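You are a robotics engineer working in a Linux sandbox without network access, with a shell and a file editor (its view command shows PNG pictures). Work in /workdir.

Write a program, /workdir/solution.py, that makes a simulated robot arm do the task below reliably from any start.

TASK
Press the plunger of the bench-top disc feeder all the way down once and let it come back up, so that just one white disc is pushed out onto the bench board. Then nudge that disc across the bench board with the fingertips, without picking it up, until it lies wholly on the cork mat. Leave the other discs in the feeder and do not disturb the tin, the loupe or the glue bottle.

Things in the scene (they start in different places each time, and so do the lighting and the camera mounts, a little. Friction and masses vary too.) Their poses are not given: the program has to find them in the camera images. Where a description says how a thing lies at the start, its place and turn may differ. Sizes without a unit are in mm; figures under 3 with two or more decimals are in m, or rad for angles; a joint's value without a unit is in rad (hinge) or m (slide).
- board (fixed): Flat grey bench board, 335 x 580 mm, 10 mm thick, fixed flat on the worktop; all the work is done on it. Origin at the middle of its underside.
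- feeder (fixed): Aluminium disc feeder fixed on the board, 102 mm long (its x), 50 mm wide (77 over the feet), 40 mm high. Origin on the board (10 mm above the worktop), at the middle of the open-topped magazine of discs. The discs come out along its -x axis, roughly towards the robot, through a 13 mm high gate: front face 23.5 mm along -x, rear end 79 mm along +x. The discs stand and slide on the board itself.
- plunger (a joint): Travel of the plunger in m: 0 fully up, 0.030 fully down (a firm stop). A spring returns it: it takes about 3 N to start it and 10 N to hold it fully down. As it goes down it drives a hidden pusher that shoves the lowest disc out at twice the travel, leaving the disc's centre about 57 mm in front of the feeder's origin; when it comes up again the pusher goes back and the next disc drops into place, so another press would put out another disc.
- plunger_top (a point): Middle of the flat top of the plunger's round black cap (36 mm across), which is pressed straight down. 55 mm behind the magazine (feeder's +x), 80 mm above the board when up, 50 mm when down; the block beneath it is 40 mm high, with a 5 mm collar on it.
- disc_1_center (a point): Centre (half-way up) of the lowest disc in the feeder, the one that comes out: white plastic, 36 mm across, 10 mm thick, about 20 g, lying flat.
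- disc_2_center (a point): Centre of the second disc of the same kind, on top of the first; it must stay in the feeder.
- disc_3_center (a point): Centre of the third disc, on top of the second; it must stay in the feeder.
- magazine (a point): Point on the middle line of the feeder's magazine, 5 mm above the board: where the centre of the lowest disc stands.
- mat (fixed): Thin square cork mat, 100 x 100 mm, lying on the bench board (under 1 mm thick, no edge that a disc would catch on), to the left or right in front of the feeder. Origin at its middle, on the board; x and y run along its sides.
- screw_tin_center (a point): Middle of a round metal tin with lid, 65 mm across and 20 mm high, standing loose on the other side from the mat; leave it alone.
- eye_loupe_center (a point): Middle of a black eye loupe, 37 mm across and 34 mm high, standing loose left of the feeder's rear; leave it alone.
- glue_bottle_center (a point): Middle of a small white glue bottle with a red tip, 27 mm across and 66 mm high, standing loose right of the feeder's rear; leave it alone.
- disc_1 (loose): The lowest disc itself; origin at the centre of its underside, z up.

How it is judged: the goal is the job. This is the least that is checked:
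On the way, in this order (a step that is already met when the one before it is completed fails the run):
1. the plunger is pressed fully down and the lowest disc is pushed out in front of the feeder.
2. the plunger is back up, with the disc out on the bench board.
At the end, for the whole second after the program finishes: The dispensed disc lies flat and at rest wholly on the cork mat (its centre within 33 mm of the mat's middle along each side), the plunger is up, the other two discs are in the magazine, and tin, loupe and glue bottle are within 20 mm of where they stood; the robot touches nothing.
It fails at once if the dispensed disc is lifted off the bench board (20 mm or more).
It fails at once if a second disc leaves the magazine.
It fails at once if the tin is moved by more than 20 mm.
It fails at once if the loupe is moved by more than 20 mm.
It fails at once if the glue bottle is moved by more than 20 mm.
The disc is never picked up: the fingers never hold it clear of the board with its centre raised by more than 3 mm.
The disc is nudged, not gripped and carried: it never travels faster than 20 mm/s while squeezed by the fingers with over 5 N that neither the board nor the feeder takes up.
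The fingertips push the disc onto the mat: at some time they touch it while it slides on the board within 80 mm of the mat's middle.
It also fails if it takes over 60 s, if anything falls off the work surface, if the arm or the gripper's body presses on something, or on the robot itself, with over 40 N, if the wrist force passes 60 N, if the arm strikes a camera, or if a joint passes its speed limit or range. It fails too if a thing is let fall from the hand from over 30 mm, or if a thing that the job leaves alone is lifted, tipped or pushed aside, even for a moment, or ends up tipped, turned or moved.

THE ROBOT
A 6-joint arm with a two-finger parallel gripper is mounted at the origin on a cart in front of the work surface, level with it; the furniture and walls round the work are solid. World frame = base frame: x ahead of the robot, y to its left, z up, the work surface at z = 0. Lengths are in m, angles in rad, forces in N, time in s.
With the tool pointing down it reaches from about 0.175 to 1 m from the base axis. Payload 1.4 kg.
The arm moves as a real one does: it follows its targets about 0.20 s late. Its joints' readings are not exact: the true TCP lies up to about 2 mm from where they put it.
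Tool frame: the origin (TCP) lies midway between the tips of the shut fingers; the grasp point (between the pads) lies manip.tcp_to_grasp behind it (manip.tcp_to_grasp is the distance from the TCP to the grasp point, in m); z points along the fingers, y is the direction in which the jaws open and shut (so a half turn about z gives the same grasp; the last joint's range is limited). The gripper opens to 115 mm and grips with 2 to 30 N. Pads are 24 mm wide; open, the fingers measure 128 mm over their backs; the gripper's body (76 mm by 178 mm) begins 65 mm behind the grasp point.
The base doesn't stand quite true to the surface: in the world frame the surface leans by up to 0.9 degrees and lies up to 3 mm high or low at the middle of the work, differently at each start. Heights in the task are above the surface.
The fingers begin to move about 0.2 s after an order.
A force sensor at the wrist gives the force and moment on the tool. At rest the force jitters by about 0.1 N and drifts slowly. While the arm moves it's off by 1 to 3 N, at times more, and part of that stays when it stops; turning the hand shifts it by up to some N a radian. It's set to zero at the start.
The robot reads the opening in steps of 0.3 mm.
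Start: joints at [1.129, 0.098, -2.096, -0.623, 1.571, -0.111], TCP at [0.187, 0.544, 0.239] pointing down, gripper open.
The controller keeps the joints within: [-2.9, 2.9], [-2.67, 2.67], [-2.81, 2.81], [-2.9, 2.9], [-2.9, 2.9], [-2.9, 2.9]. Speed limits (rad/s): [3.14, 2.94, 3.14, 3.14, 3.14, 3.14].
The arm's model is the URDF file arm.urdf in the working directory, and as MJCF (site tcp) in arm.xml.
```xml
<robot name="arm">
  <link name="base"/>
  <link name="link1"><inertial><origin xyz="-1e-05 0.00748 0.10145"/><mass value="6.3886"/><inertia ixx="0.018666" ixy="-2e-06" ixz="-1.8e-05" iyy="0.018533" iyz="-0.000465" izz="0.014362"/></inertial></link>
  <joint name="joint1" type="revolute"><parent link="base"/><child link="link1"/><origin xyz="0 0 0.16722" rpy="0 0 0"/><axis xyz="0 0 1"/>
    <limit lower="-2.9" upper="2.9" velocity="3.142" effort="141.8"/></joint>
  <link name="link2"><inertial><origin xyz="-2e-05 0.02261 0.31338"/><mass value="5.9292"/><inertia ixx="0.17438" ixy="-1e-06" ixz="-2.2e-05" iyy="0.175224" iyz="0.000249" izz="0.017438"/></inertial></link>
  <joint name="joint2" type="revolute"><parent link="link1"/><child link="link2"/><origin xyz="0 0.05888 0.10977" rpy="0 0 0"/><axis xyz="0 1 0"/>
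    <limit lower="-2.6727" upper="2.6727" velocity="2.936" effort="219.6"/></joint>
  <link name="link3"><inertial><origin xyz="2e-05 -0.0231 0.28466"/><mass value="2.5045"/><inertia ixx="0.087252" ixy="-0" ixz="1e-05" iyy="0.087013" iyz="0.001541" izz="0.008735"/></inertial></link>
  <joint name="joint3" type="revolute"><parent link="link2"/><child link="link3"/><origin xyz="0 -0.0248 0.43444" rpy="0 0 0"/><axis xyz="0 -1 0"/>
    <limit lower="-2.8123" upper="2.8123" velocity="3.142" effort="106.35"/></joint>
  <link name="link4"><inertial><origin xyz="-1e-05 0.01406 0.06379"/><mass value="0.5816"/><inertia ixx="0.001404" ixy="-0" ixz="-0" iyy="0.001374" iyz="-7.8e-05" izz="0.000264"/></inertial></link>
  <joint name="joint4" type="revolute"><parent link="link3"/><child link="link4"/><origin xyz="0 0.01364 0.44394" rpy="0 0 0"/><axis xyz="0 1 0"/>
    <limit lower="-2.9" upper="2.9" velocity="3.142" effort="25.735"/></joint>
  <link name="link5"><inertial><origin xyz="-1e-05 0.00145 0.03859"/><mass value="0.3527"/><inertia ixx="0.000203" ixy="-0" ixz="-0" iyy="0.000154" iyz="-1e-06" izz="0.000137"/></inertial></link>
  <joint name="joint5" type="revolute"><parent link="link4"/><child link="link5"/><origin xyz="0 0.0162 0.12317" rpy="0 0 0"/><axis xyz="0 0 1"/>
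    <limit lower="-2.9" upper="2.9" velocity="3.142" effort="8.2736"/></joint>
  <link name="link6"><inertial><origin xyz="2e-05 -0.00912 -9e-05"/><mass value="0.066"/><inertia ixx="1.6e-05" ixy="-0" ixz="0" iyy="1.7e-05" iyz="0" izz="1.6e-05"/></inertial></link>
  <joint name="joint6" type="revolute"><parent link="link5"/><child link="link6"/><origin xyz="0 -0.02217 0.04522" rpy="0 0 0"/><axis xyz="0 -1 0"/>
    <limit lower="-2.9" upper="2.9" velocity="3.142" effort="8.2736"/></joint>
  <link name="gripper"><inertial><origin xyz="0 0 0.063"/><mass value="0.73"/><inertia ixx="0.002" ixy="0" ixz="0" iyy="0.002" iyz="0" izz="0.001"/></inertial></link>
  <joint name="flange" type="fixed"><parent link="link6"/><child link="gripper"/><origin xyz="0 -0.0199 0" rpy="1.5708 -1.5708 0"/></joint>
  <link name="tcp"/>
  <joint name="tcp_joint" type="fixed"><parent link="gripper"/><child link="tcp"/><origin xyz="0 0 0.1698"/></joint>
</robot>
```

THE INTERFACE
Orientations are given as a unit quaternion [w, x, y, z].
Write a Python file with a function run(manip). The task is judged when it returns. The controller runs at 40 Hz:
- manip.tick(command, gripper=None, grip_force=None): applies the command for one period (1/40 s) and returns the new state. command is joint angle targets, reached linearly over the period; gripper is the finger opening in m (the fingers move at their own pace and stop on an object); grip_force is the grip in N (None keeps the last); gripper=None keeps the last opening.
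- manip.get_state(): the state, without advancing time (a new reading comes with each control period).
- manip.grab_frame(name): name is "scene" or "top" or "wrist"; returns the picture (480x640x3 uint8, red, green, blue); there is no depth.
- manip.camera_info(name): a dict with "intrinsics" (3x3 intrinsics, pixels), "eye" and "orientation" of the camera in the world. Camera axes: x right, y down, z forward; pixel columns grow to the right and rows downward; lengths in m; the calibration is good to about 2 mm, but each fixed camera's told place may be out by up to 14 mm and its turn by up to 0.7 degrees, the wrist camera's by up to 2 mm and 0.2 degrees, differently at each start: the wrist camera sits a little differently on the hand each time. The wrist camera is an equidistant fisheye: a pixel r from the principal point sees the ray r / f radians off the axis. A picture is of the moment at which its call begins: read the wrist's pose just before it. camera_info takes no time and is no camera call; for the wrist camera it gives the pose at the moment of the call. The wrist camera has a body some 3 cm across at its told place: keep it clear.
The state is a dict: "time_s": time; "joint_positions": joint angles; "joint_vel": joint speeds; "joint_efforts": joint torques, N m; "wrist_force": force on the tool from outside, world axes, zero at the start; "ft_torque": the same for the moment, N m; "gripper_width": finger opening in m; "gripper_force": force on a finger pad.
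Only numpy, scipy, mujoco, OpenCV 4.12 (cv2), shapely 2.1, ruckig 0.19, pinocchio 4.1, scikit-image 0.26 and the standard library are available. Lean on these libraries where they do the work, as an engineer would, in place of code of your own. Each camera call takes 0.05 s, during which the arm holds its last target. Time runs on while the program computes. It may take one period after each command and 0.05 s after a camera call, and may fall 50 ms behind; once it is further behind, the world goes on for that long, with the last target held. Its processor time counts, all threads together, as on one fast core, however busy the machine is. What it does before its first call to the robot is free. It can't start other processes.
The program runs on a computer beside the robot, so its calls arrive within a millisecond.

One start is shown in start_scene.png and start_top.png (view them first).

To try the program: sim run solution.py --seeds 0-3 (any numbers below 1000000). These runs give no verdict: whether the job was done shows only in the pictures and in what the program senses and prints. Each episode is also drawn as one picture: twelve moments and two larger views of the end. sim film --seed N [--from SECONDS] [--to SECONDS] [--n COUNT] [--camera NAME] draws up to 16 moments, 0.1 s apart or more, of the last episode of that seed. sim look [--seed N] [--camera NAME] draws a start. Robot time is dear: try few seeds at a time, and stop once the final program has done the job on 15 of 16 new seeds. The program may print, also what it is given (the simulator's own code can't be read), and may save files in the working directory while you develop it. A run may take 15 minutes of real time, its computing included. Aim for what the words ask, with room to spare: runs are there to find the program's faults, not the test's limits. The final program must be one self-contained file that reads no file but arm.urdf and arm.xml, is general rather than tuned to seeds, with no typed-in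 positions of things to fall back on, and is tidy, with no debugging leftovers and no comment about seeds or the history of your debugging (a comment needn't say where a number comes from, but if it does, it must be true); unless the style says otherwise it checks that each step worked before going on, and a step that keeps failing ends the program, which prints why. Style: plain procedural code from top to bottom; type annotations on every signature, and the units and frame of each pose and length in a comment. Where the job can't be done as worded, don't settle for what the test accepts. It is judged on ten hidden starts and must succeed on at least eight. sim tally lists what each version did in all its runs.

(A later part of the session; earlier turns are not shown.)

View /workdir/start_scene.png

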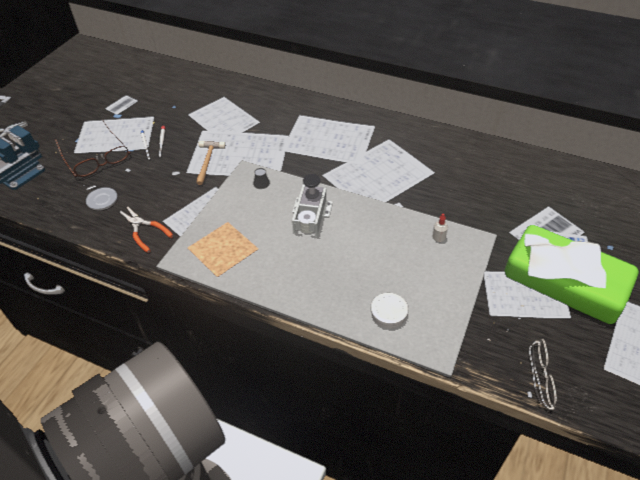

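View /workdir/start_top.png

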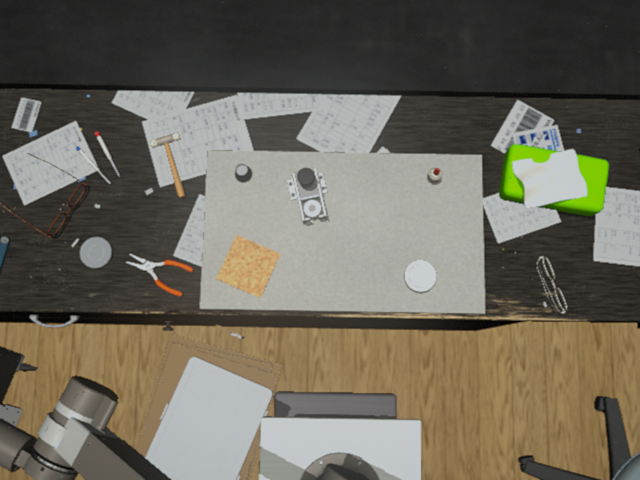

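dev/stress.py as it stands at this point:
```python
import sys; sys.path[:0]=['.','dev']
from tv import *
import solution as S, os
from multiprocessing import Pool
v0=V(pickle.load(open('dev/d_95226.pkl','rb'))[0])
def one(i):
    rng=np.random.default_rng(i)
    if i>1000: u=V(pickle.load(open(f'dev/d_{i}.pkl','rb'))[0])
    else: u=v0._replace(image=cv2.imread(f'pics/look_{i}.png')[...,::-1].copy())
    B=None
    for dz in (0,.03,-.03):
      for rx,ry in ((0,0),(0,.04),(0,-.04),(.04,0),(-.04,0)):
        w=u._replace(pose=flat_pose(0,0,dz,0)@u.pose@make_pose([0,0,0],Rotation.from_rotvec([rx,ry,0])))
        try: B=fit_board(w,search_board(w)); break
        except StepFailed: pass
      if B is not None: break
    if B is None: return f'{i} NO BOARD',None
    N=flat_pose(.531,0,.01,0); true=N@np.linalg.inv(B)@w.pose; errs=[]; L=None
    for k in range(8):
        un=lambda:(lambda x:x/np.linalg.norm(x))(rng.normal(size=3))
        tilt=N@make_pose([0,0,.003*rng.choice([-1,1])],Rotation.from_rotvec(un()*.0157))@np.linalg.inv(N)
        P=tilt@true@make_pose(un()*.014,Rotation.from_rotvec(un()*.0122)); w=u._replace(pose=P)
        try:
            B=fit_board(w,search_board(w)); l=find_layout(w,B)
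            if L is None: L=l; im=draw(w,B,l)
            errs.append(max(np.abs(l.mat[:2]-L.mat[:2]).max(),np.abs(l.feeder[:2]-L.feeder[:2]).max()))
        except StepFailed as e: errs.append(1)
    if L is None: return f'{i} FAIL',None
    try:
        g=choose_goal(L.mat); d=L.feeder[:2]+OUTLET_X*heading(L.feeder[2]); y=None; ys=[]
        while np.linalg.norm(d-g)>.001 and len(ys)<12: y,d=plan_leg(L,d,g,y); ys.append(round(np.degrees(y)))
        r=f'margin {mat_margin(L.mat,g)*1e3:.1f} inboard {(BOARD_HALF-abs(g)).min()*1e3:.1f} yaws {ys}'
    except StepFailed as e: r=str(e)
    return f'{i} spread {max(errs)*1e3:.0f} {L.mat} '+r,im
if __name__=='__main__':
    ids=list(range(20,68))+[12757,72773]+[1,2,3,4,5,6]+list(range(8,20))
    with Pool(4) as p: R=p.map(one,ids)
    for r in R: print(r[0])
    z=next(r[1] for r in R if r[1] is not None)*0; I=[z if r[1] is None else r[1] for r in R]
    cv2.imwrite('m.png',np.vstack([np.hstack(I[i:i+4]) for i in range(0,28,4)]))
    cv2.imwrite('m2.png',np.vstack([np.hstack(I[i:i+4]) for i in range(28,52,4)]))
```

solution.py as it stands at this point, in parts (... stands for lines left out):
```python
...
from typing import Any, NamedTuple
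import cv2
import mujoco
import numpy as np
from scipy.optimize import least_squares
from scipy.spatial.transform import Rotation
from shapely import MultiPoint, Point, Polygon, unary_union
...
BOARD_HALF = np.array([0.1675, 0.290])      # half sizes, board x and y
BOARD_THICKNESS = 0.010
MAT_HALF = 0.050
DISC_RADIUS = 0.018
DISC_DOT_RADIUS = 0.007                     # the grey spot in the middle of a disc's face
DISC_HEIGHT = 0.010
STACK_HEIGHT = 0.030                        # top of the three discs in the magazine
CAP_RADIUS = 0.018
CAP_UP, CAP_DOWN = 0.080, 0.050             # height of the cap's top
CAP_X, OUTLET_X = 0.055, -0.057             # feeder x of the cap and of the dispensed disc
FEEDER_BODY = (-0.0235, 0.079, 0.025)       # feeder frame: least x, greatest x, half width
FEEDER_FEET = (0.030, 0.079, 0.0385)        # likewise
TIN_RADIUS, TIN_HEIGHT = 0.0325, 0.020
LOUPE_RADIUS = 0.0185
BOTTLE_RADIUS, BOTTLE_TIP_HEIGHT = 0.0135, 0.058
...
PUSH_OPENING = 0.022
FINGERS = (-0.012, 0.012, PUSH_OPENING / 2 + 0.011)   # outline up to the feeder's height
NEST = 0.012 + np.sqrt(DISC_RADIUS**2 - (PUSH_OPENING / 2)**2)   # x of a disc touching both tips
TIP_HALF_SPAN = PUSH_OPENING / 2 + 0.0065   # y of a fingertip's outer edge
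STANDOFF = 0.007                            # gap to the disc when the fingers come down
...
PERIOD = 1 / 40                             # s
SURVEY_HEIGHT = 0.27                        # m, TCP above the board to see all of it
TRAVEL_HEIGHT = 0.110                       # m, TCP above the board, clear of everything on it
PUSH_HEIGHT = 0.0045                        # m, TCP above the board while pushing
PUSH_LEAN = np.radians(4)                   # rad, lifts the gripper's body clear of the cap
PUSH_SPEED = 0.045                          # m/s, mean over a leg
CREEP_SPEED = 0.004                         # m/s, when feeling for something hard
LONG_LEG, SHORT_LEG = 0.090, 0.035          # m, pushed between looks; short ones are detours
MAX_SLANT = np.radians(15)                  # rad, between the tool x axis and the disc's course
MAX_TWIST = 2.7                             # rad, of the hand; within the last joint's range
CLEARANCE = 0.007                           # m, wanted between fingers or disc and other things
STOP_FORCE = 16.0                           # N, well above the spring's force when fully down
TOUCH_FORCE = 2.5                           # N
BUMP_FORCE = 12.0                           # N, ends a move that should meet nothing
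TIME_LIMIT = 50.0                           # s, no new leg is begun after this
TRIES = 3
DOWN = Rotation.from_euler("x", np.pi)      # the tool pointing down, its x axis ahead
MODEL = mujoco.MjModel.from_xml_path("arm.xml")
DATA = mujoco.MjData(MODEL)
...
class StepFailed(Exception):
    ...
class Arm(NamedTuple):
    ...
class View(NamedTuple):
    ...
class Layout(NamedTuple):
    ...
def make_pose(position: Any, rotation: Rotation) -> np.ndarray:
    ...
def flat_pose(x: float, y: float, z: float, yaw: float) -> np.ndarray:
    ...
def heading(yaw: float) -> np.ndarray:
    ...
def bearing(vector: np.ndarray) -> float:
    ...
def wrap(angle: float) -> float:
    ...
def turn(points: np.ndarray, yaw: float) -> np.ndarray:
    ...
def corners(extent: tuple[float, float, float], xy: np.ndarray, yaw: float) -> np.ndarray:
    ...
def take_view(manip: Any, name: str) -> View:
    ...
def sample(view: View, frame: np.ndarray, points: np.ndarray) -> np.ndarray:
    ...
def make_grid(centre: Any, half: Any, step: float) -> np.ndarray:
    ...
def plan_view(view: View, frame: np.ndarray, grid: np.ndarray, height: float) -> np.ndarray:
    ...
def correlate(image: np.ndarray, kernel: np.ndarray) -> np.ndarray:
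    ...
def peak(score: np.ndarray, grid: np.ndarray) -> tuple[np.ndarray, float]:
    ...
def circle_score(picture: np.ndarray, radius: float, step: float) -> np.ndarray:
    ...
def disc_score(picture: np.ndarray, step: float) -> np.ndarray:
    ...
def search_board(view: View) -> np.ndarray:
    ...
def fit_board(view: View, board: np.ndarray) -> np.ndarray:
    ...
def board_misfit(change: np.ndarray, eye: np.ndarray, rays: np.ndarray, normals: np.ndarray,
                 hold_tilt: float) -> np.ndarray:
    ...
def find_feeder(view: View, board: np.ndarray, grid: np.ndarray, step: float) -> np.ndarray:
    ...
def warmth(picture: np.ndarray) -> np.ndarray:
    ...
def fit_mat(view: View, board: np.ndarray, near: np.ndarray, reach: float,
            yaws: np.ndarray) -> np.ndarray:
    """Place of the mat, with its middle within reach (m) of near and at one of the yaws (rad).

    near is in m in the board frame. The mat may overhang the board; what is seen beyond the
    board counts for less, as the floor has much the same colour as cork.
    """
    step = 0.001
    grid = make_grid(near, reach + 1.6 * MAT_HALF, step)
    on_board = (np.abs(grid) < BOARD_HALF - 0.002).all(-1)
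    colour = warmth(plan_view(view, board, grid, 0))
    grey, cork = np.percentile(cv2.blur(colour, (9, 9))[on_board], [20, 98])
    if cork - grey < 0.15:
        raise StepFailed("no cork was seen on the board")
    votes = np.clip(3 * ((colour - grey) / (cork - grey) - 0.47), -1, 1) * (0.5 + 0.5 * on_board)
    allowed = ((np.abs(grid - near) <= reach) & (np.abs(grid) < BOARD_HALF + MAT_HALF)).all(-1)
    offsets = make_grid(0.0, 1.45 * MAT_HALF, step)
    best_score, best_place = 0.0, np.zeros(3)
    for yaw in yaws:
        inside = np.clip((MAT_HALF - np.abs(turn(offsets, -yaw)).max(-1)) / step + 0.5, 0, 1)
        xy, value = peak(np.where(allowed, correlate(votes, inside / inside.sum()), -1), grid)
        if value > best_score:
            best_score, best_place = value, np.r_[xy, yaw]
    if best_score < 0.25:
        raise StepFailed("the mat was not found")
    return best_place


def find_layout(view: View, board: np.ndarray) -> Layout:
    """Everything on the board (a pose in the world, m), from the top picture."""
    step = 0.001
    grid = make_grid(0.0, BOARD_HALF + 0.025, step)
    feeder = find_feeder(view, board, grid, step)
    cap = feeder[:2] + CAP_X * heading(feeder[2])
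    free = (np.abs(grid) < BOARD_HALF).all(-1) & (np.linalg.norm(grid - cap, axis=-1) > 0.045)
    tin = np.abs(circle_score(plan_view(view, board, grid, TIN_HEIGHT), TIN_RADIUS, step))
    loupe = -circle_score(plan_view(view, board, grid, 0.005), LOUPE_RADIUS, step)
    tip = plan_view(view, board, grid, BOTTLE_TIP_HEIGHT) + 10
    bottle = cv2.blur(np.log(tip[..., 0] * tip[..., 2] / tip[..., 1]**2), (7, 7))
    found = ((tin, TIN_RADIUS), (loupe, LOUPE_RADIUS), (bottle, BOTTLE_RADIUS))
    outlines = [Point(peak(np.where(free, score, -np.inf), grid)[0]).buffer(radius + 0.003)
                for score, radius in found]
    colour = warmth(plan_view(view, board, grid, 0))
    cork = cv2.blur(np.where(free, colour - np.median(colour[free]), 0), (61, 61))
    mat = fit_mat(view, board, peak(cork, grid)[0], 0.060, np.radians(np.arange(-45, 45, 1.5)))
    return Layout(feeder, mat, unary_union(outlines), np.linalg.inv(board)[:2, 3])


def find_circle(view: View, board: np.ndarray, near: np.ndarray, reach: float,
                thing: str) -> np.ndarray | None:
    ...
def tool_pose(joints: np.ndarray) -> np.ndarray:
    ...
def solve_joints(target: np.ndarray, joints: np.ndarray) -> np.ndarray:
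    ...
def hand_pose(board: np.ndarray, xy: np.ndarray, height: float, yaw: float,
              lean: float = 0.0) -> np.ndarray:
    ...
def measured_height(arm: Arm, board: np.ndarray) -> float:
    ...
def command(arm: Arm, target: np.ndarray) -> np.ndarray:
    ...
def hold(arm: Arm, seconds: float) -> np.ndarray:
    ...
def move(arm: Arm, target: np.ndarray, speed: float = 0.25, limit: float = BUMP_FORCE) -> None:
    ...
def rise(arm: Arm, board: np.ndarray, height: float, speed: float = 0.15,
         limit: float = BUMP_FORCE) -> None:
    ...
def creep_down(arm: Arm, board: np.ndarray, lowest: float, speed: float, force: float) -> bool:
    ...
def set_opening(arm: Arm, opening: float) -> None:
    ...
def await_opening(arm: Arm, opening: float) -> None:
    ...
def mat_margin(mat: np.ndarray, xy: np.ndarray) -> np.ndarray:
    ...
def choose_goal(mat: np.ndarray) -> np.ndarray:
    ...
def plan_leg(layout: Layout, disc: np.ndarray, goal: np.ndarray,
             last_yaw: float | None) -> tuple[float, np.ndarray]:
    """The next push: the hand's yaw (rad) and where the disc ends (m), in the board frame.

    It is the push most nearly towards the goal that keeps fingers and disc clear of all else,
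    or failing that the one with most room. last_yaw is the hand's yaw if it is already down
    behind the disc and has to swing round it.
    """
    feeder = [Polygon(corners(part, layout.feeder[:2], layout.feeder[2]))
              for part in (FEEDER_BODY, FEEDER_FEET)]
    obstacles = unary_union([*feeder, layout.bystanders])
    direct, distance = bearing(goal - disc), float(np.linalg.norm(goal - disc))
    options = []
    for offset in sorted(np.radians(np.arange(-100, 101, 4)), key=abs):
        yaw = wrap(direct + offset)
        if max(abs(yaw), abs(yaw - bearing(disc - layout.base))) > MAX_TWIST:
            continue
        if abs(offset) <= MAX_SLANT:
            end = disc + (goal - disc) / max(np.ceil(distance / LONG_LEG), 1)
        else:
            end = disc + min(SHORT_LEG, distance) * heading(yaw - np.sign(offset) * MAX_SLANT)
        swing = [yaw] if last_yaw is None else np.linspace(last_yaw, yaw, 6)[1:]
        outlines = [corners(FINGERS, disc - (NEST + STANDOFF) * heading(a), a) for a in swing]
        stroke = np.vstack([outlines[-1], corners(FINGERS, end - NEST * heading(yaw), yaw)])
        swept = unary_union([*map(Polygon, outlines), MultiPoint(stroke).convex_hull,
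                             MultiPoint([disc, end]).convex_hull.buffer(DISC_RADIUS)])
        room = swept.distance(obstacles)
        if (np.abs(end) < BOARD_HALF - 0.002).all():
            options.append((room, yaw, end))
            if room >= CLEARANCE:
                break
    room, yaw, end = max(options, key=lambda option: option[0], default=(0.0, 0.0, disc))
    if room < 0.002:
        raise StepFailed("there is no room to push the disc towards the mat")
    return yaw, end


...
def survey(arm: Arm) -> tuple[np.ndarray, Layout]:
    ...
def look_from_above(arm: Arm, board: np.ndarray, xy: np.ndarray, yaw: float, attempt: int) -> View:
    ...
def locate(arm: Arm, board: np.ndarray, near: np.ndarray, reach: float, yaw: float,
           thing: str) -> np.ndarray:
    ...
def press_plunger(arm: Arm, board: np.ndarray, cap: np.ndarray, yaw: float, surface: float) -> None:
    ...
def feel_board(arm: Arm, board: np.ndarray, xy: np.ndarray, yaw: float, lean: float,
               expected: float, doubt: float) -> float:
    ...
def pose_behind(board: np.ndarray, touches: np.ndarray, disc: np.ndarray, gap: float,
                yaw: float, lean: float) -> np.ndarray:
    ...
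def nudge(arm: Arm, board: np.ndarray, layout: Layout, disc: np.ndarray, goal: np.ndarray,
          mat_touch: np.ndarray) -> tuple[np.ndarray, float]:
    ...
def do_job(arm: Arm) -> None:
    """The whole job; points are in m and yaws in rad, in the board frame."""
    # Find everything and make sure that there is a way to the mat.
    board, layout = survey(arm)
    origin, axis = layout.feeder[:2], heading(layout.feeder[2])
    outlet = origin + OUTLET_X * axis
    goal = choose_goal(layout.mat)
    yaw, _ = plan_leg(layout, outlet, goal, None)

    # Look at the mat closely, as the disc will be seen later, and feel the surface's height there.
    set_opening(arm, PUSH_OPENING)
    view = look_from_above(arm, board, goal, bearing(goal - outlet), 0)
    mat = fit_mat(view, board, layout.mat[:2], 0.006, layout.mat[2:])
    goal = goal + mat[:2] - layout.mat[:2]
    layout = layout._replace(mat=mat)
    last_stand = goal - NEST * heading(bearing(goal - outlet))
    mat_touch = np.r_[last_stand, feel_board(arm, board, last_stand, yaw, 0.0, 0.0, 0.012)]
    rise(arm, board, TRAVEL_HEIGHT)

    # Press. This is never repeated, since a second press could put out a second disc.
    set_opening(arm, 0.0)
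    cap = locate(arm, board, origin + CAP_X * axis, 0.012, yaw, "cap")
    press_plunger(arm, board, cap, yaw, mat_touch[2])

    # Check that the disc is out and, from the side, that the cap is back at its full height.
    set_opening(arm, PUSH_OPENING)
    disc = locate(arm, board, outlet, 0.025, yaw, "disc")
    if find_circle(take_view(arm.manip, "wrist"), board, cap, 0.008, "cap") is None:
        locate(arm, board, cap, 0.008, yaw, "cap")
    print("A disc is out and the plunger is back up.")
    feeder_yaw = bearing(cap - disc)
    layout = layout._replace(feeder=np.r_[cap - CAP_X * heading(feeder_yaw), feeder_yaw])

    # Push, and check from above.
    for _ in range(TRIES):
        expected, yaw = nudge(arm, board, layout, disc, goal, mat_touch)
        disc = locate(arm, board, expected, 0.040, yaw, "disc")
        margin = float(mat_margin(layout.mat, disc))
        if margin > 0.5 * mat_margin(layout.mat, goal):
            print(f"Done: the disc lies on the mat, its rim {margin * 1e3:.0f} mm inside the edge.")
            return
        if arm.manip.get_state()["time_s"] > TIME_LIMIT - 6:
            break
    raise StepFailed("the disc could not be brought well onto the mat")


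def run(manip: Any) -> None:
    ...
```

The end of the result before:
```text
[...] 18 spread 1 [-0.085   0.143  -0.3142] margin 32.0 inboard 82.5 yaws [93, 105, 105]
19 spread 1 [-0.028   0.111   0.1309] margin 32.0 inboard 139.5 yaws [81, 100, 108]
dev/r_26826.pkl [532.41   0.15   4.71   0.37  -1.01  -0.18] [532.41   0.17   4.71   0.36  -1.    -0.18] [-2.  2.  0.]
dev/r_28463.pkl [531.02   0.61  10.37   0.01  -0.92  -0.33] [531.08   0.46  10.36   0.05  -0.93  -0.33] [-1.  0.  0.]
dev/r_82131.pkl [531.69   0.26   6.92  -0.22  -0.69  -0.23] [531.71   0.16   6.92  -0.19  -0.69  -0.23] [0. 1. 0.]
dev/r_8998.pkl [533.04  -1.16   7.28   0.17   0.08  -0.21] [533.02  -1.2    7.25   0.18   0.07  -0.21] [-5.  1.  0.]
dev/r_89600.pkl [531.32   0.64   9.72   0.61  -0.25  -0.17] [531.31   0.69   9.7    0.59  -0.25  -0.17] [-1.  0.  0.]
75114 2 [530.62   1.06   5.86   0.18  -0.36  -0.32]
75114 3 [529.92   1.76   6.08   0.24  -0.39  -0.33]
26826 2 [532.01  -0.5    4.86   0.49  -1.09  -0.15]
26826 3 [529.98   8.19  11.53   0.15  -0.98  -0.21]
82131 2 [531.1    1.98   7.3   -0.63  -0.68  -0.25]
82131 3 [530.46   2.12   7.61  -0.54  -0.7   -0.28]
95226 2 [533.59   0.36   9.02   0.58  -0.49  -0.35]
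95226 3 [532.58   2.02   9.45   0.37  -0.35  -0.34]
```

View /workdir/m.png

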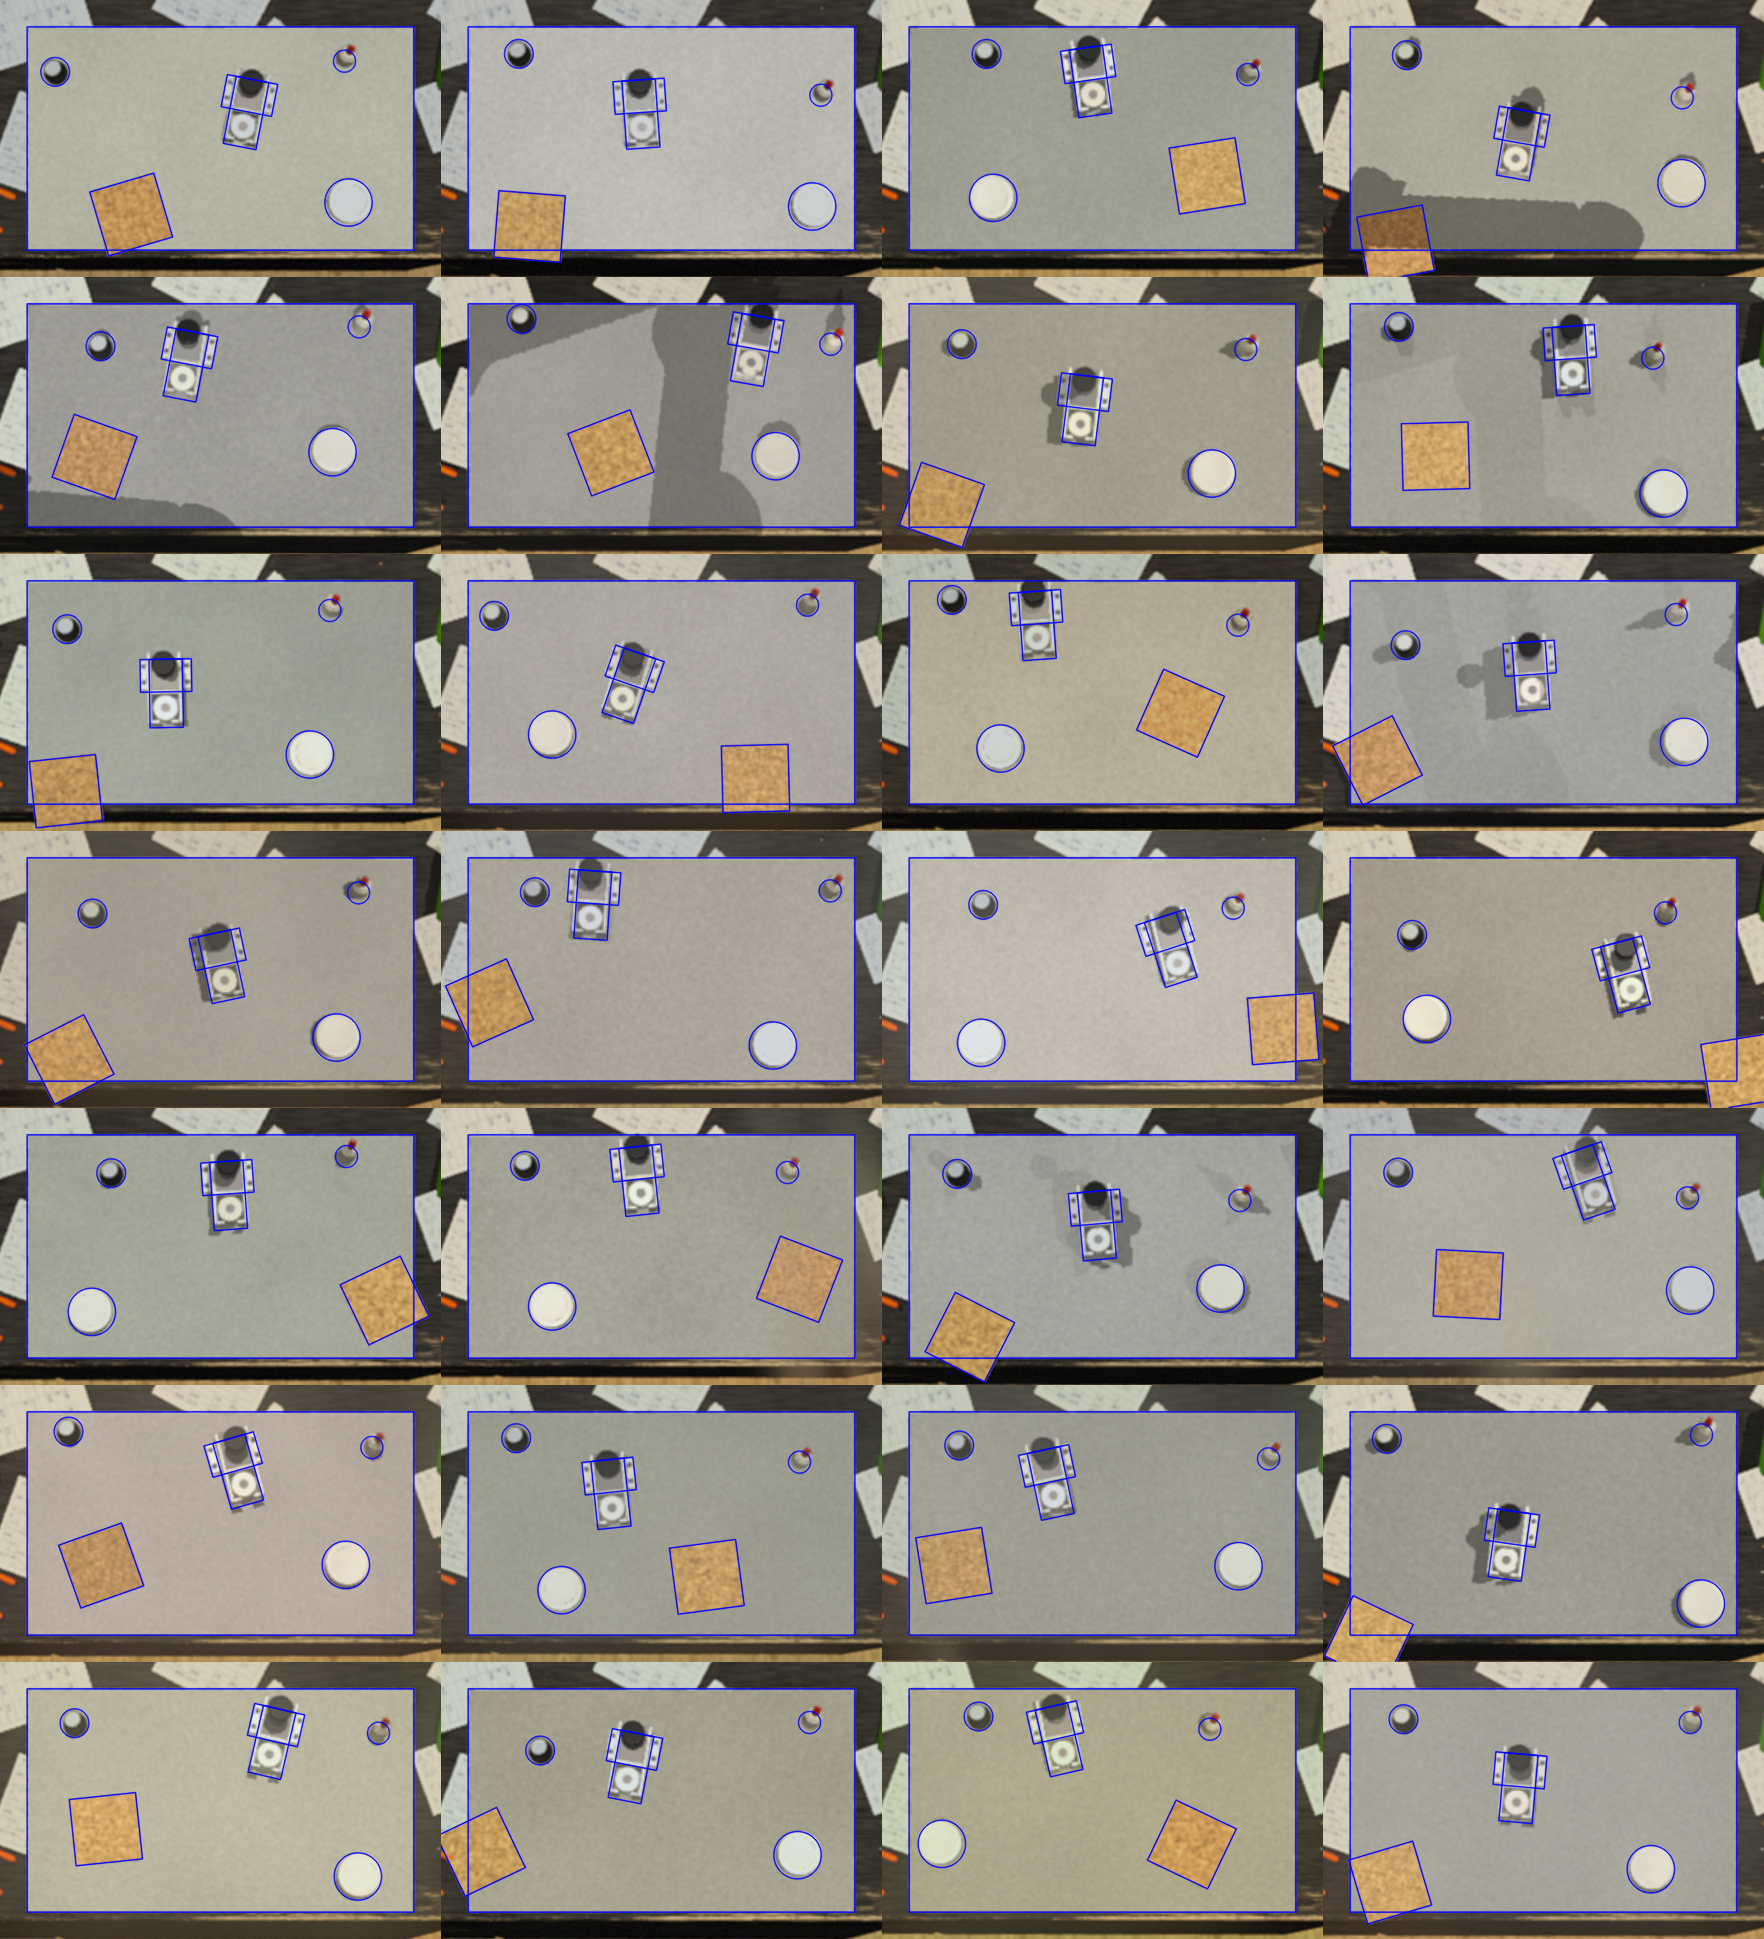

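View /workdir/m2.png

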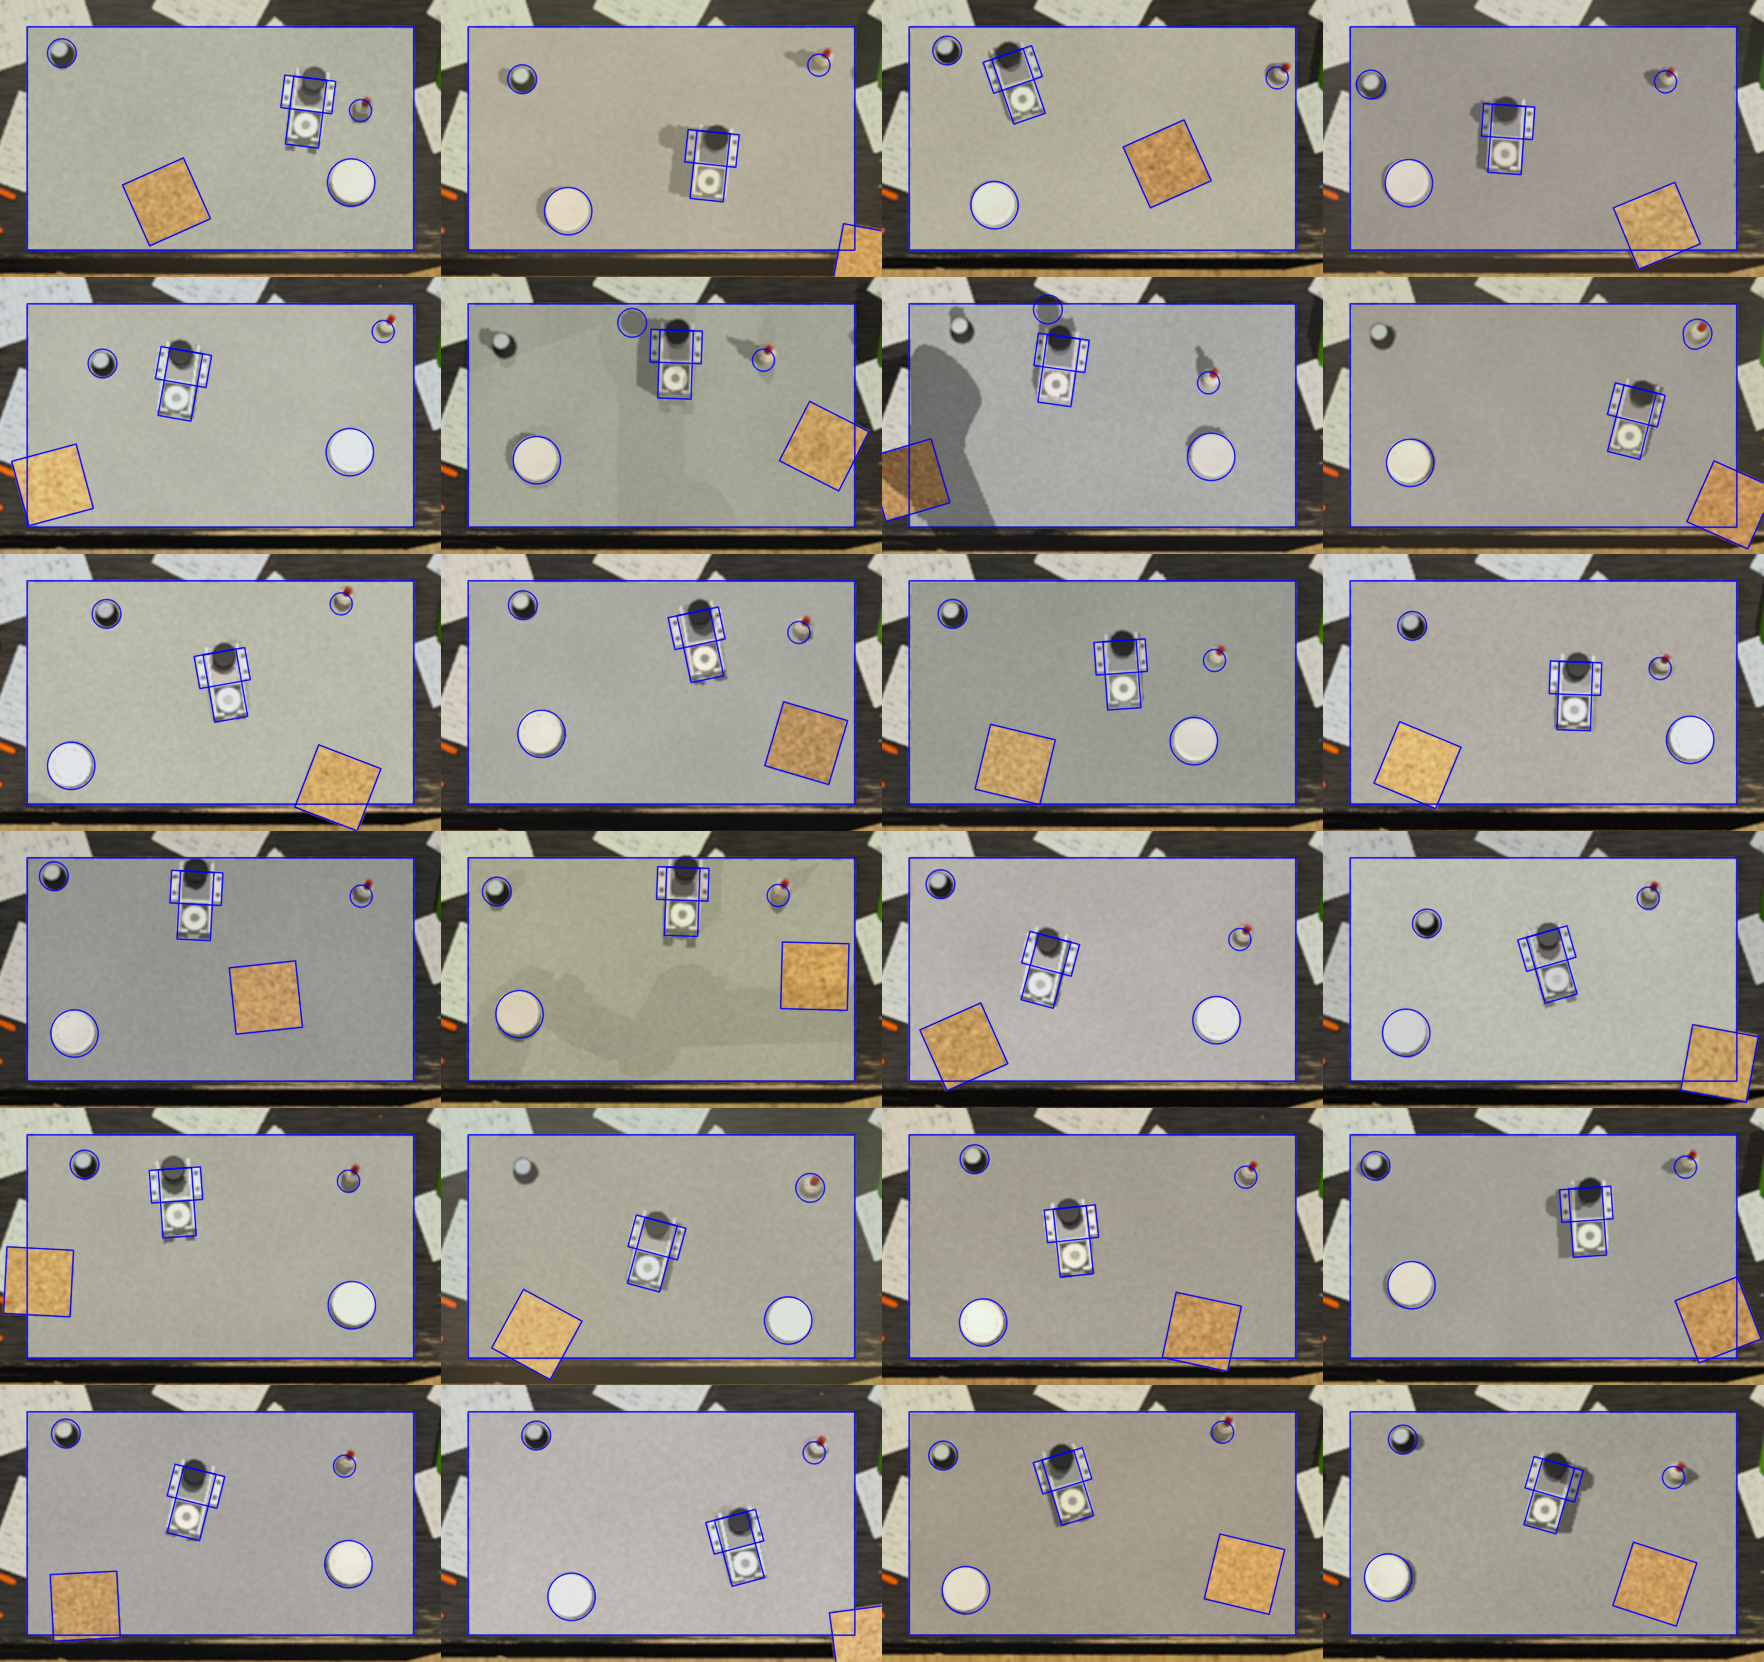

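```bash
cd /workdir; python - <<'E'
s=open('solution.py').read()
def R(a,b):
    global s
    assert s.count(a)==1,a
    s=s.replace(a,b)
R('''    loupe = -circle_score(plan_view(view, board, grid, 0.005), LOUPE_RADIUS, step)
''','''    low = plan_view(view, board, grid, 0.005)
    contrast = cv2.morphologyEx(low.mean(-1), cv2.MORPH_GRADIENT, np.ones((25, 25)))
    loupe = -circle_score(low, LOUPE_RADIUS, step) * contrast * (grid[..., 1] > cap[1])
''')
R('''    colour = warmth(plan_view(view, board, grid, 0))
    cork = cv2.blur''','''    colour = warmth(low)
    cork = cv2.blur''')
R("layout.mat[:2], 0.006, layout.mat[2:]","layout.mat[:2], 0.009, layout.mat[2:]")
R('''        raise StepFailed("there is no room to push the disc towards the mat")''','''        raise StepFailed(f"there is only {room * 1e3:.1f} mm of room to push the disc")''')
open('solution.py','w').write(s)
s=open('dev/stress.py').read()
s=s.replace("errs.append(1)","errs.append(1); print(i,e)")
s=s.replace("return f'{i} spread {max(errs)*1e3:.0f} {L.mat} '+r,im","return f'{i} spread {max(errs)*1e3:.0f} {L.mat} '+r,im,L")
s=s.replace("    for r in R: print(r[0])","    for r in R: print(r[0])\n    pickle.dump({i:tuple(r[2]) for i,r in zip(ids,R)},open('dev/layouts.pkl','wb'))")
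s=s.replace("    cv2.imwrite('m.png'","    I=[cv2.resize(i,None,fx=.6,fy=.6,interpolation=cv2.INTER_AREA) for i in I]+[cv2.resize(z,None,fx=.6,fy=.6)]*2\n    cv2.imwrite('m.png'").replace("I[i:i+4]) for i in range(0,28,4)","I[i:i+7]) for i in range(0,70,7)")
open('dev/stress.py','w').write(s)
E
OMP_NUM_THREADS=1 OPENBLAS_NUM_THREADS=1 python dev/stress.py | grep -v "spread [01] .*yaws"
(cat solution.py; cat <<'E'
def run(manip):
    arm = Arm(manip, np.array(manip.get_state()["joint_positions"], dtype=float))
    board, layout = survey(arm); set_opening(arm, PUSH_OPENING)
    xy = layout.mat[:2] + [0.022, -0.022]
    try: print(layout.mat, xy, feel_board(arm, board, xy, 0.0, 0.0, 0.0, 0.012))
    except StepFailed as e: print(e)
E
) | sed 's/xy, 0.0, 0.0, 0.0, 0.012/xy, -1.57, 0.0, 0.0, 0.012/' > dev/p3.py; sim run dev/p3.py --seeds 103
```

View /workdir/m.png

```text
3 the four edges of the board were not found
3 the four edges of the board were not found
3 the four edges of the board were not found
3 the four edges of the board were not found
48 spread 1 [-0.095   0.081   0.4189] there is only 0.1 mm of room to push the disc
3 spread 1000 [-0.145   0.259  -0.2094] margin 23.1 inboard 31.5 yaws [98, 98, 98]
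seed 103: ran (13.58 s, 0.81 s of it while the program computed)
  peaks (forces smoothed over 0.04 s; joint_speed as a share of its limit): {'wrist_N': 11.92, 'joint_speed': 0.38}
  printed:
    [-0.177      -0.308       0.13089969] [-0.155 -0.33 ] -0.00623840074094203
seed 103 drawn, picture: /workdir/pics/film_21_103.png
1 run
```

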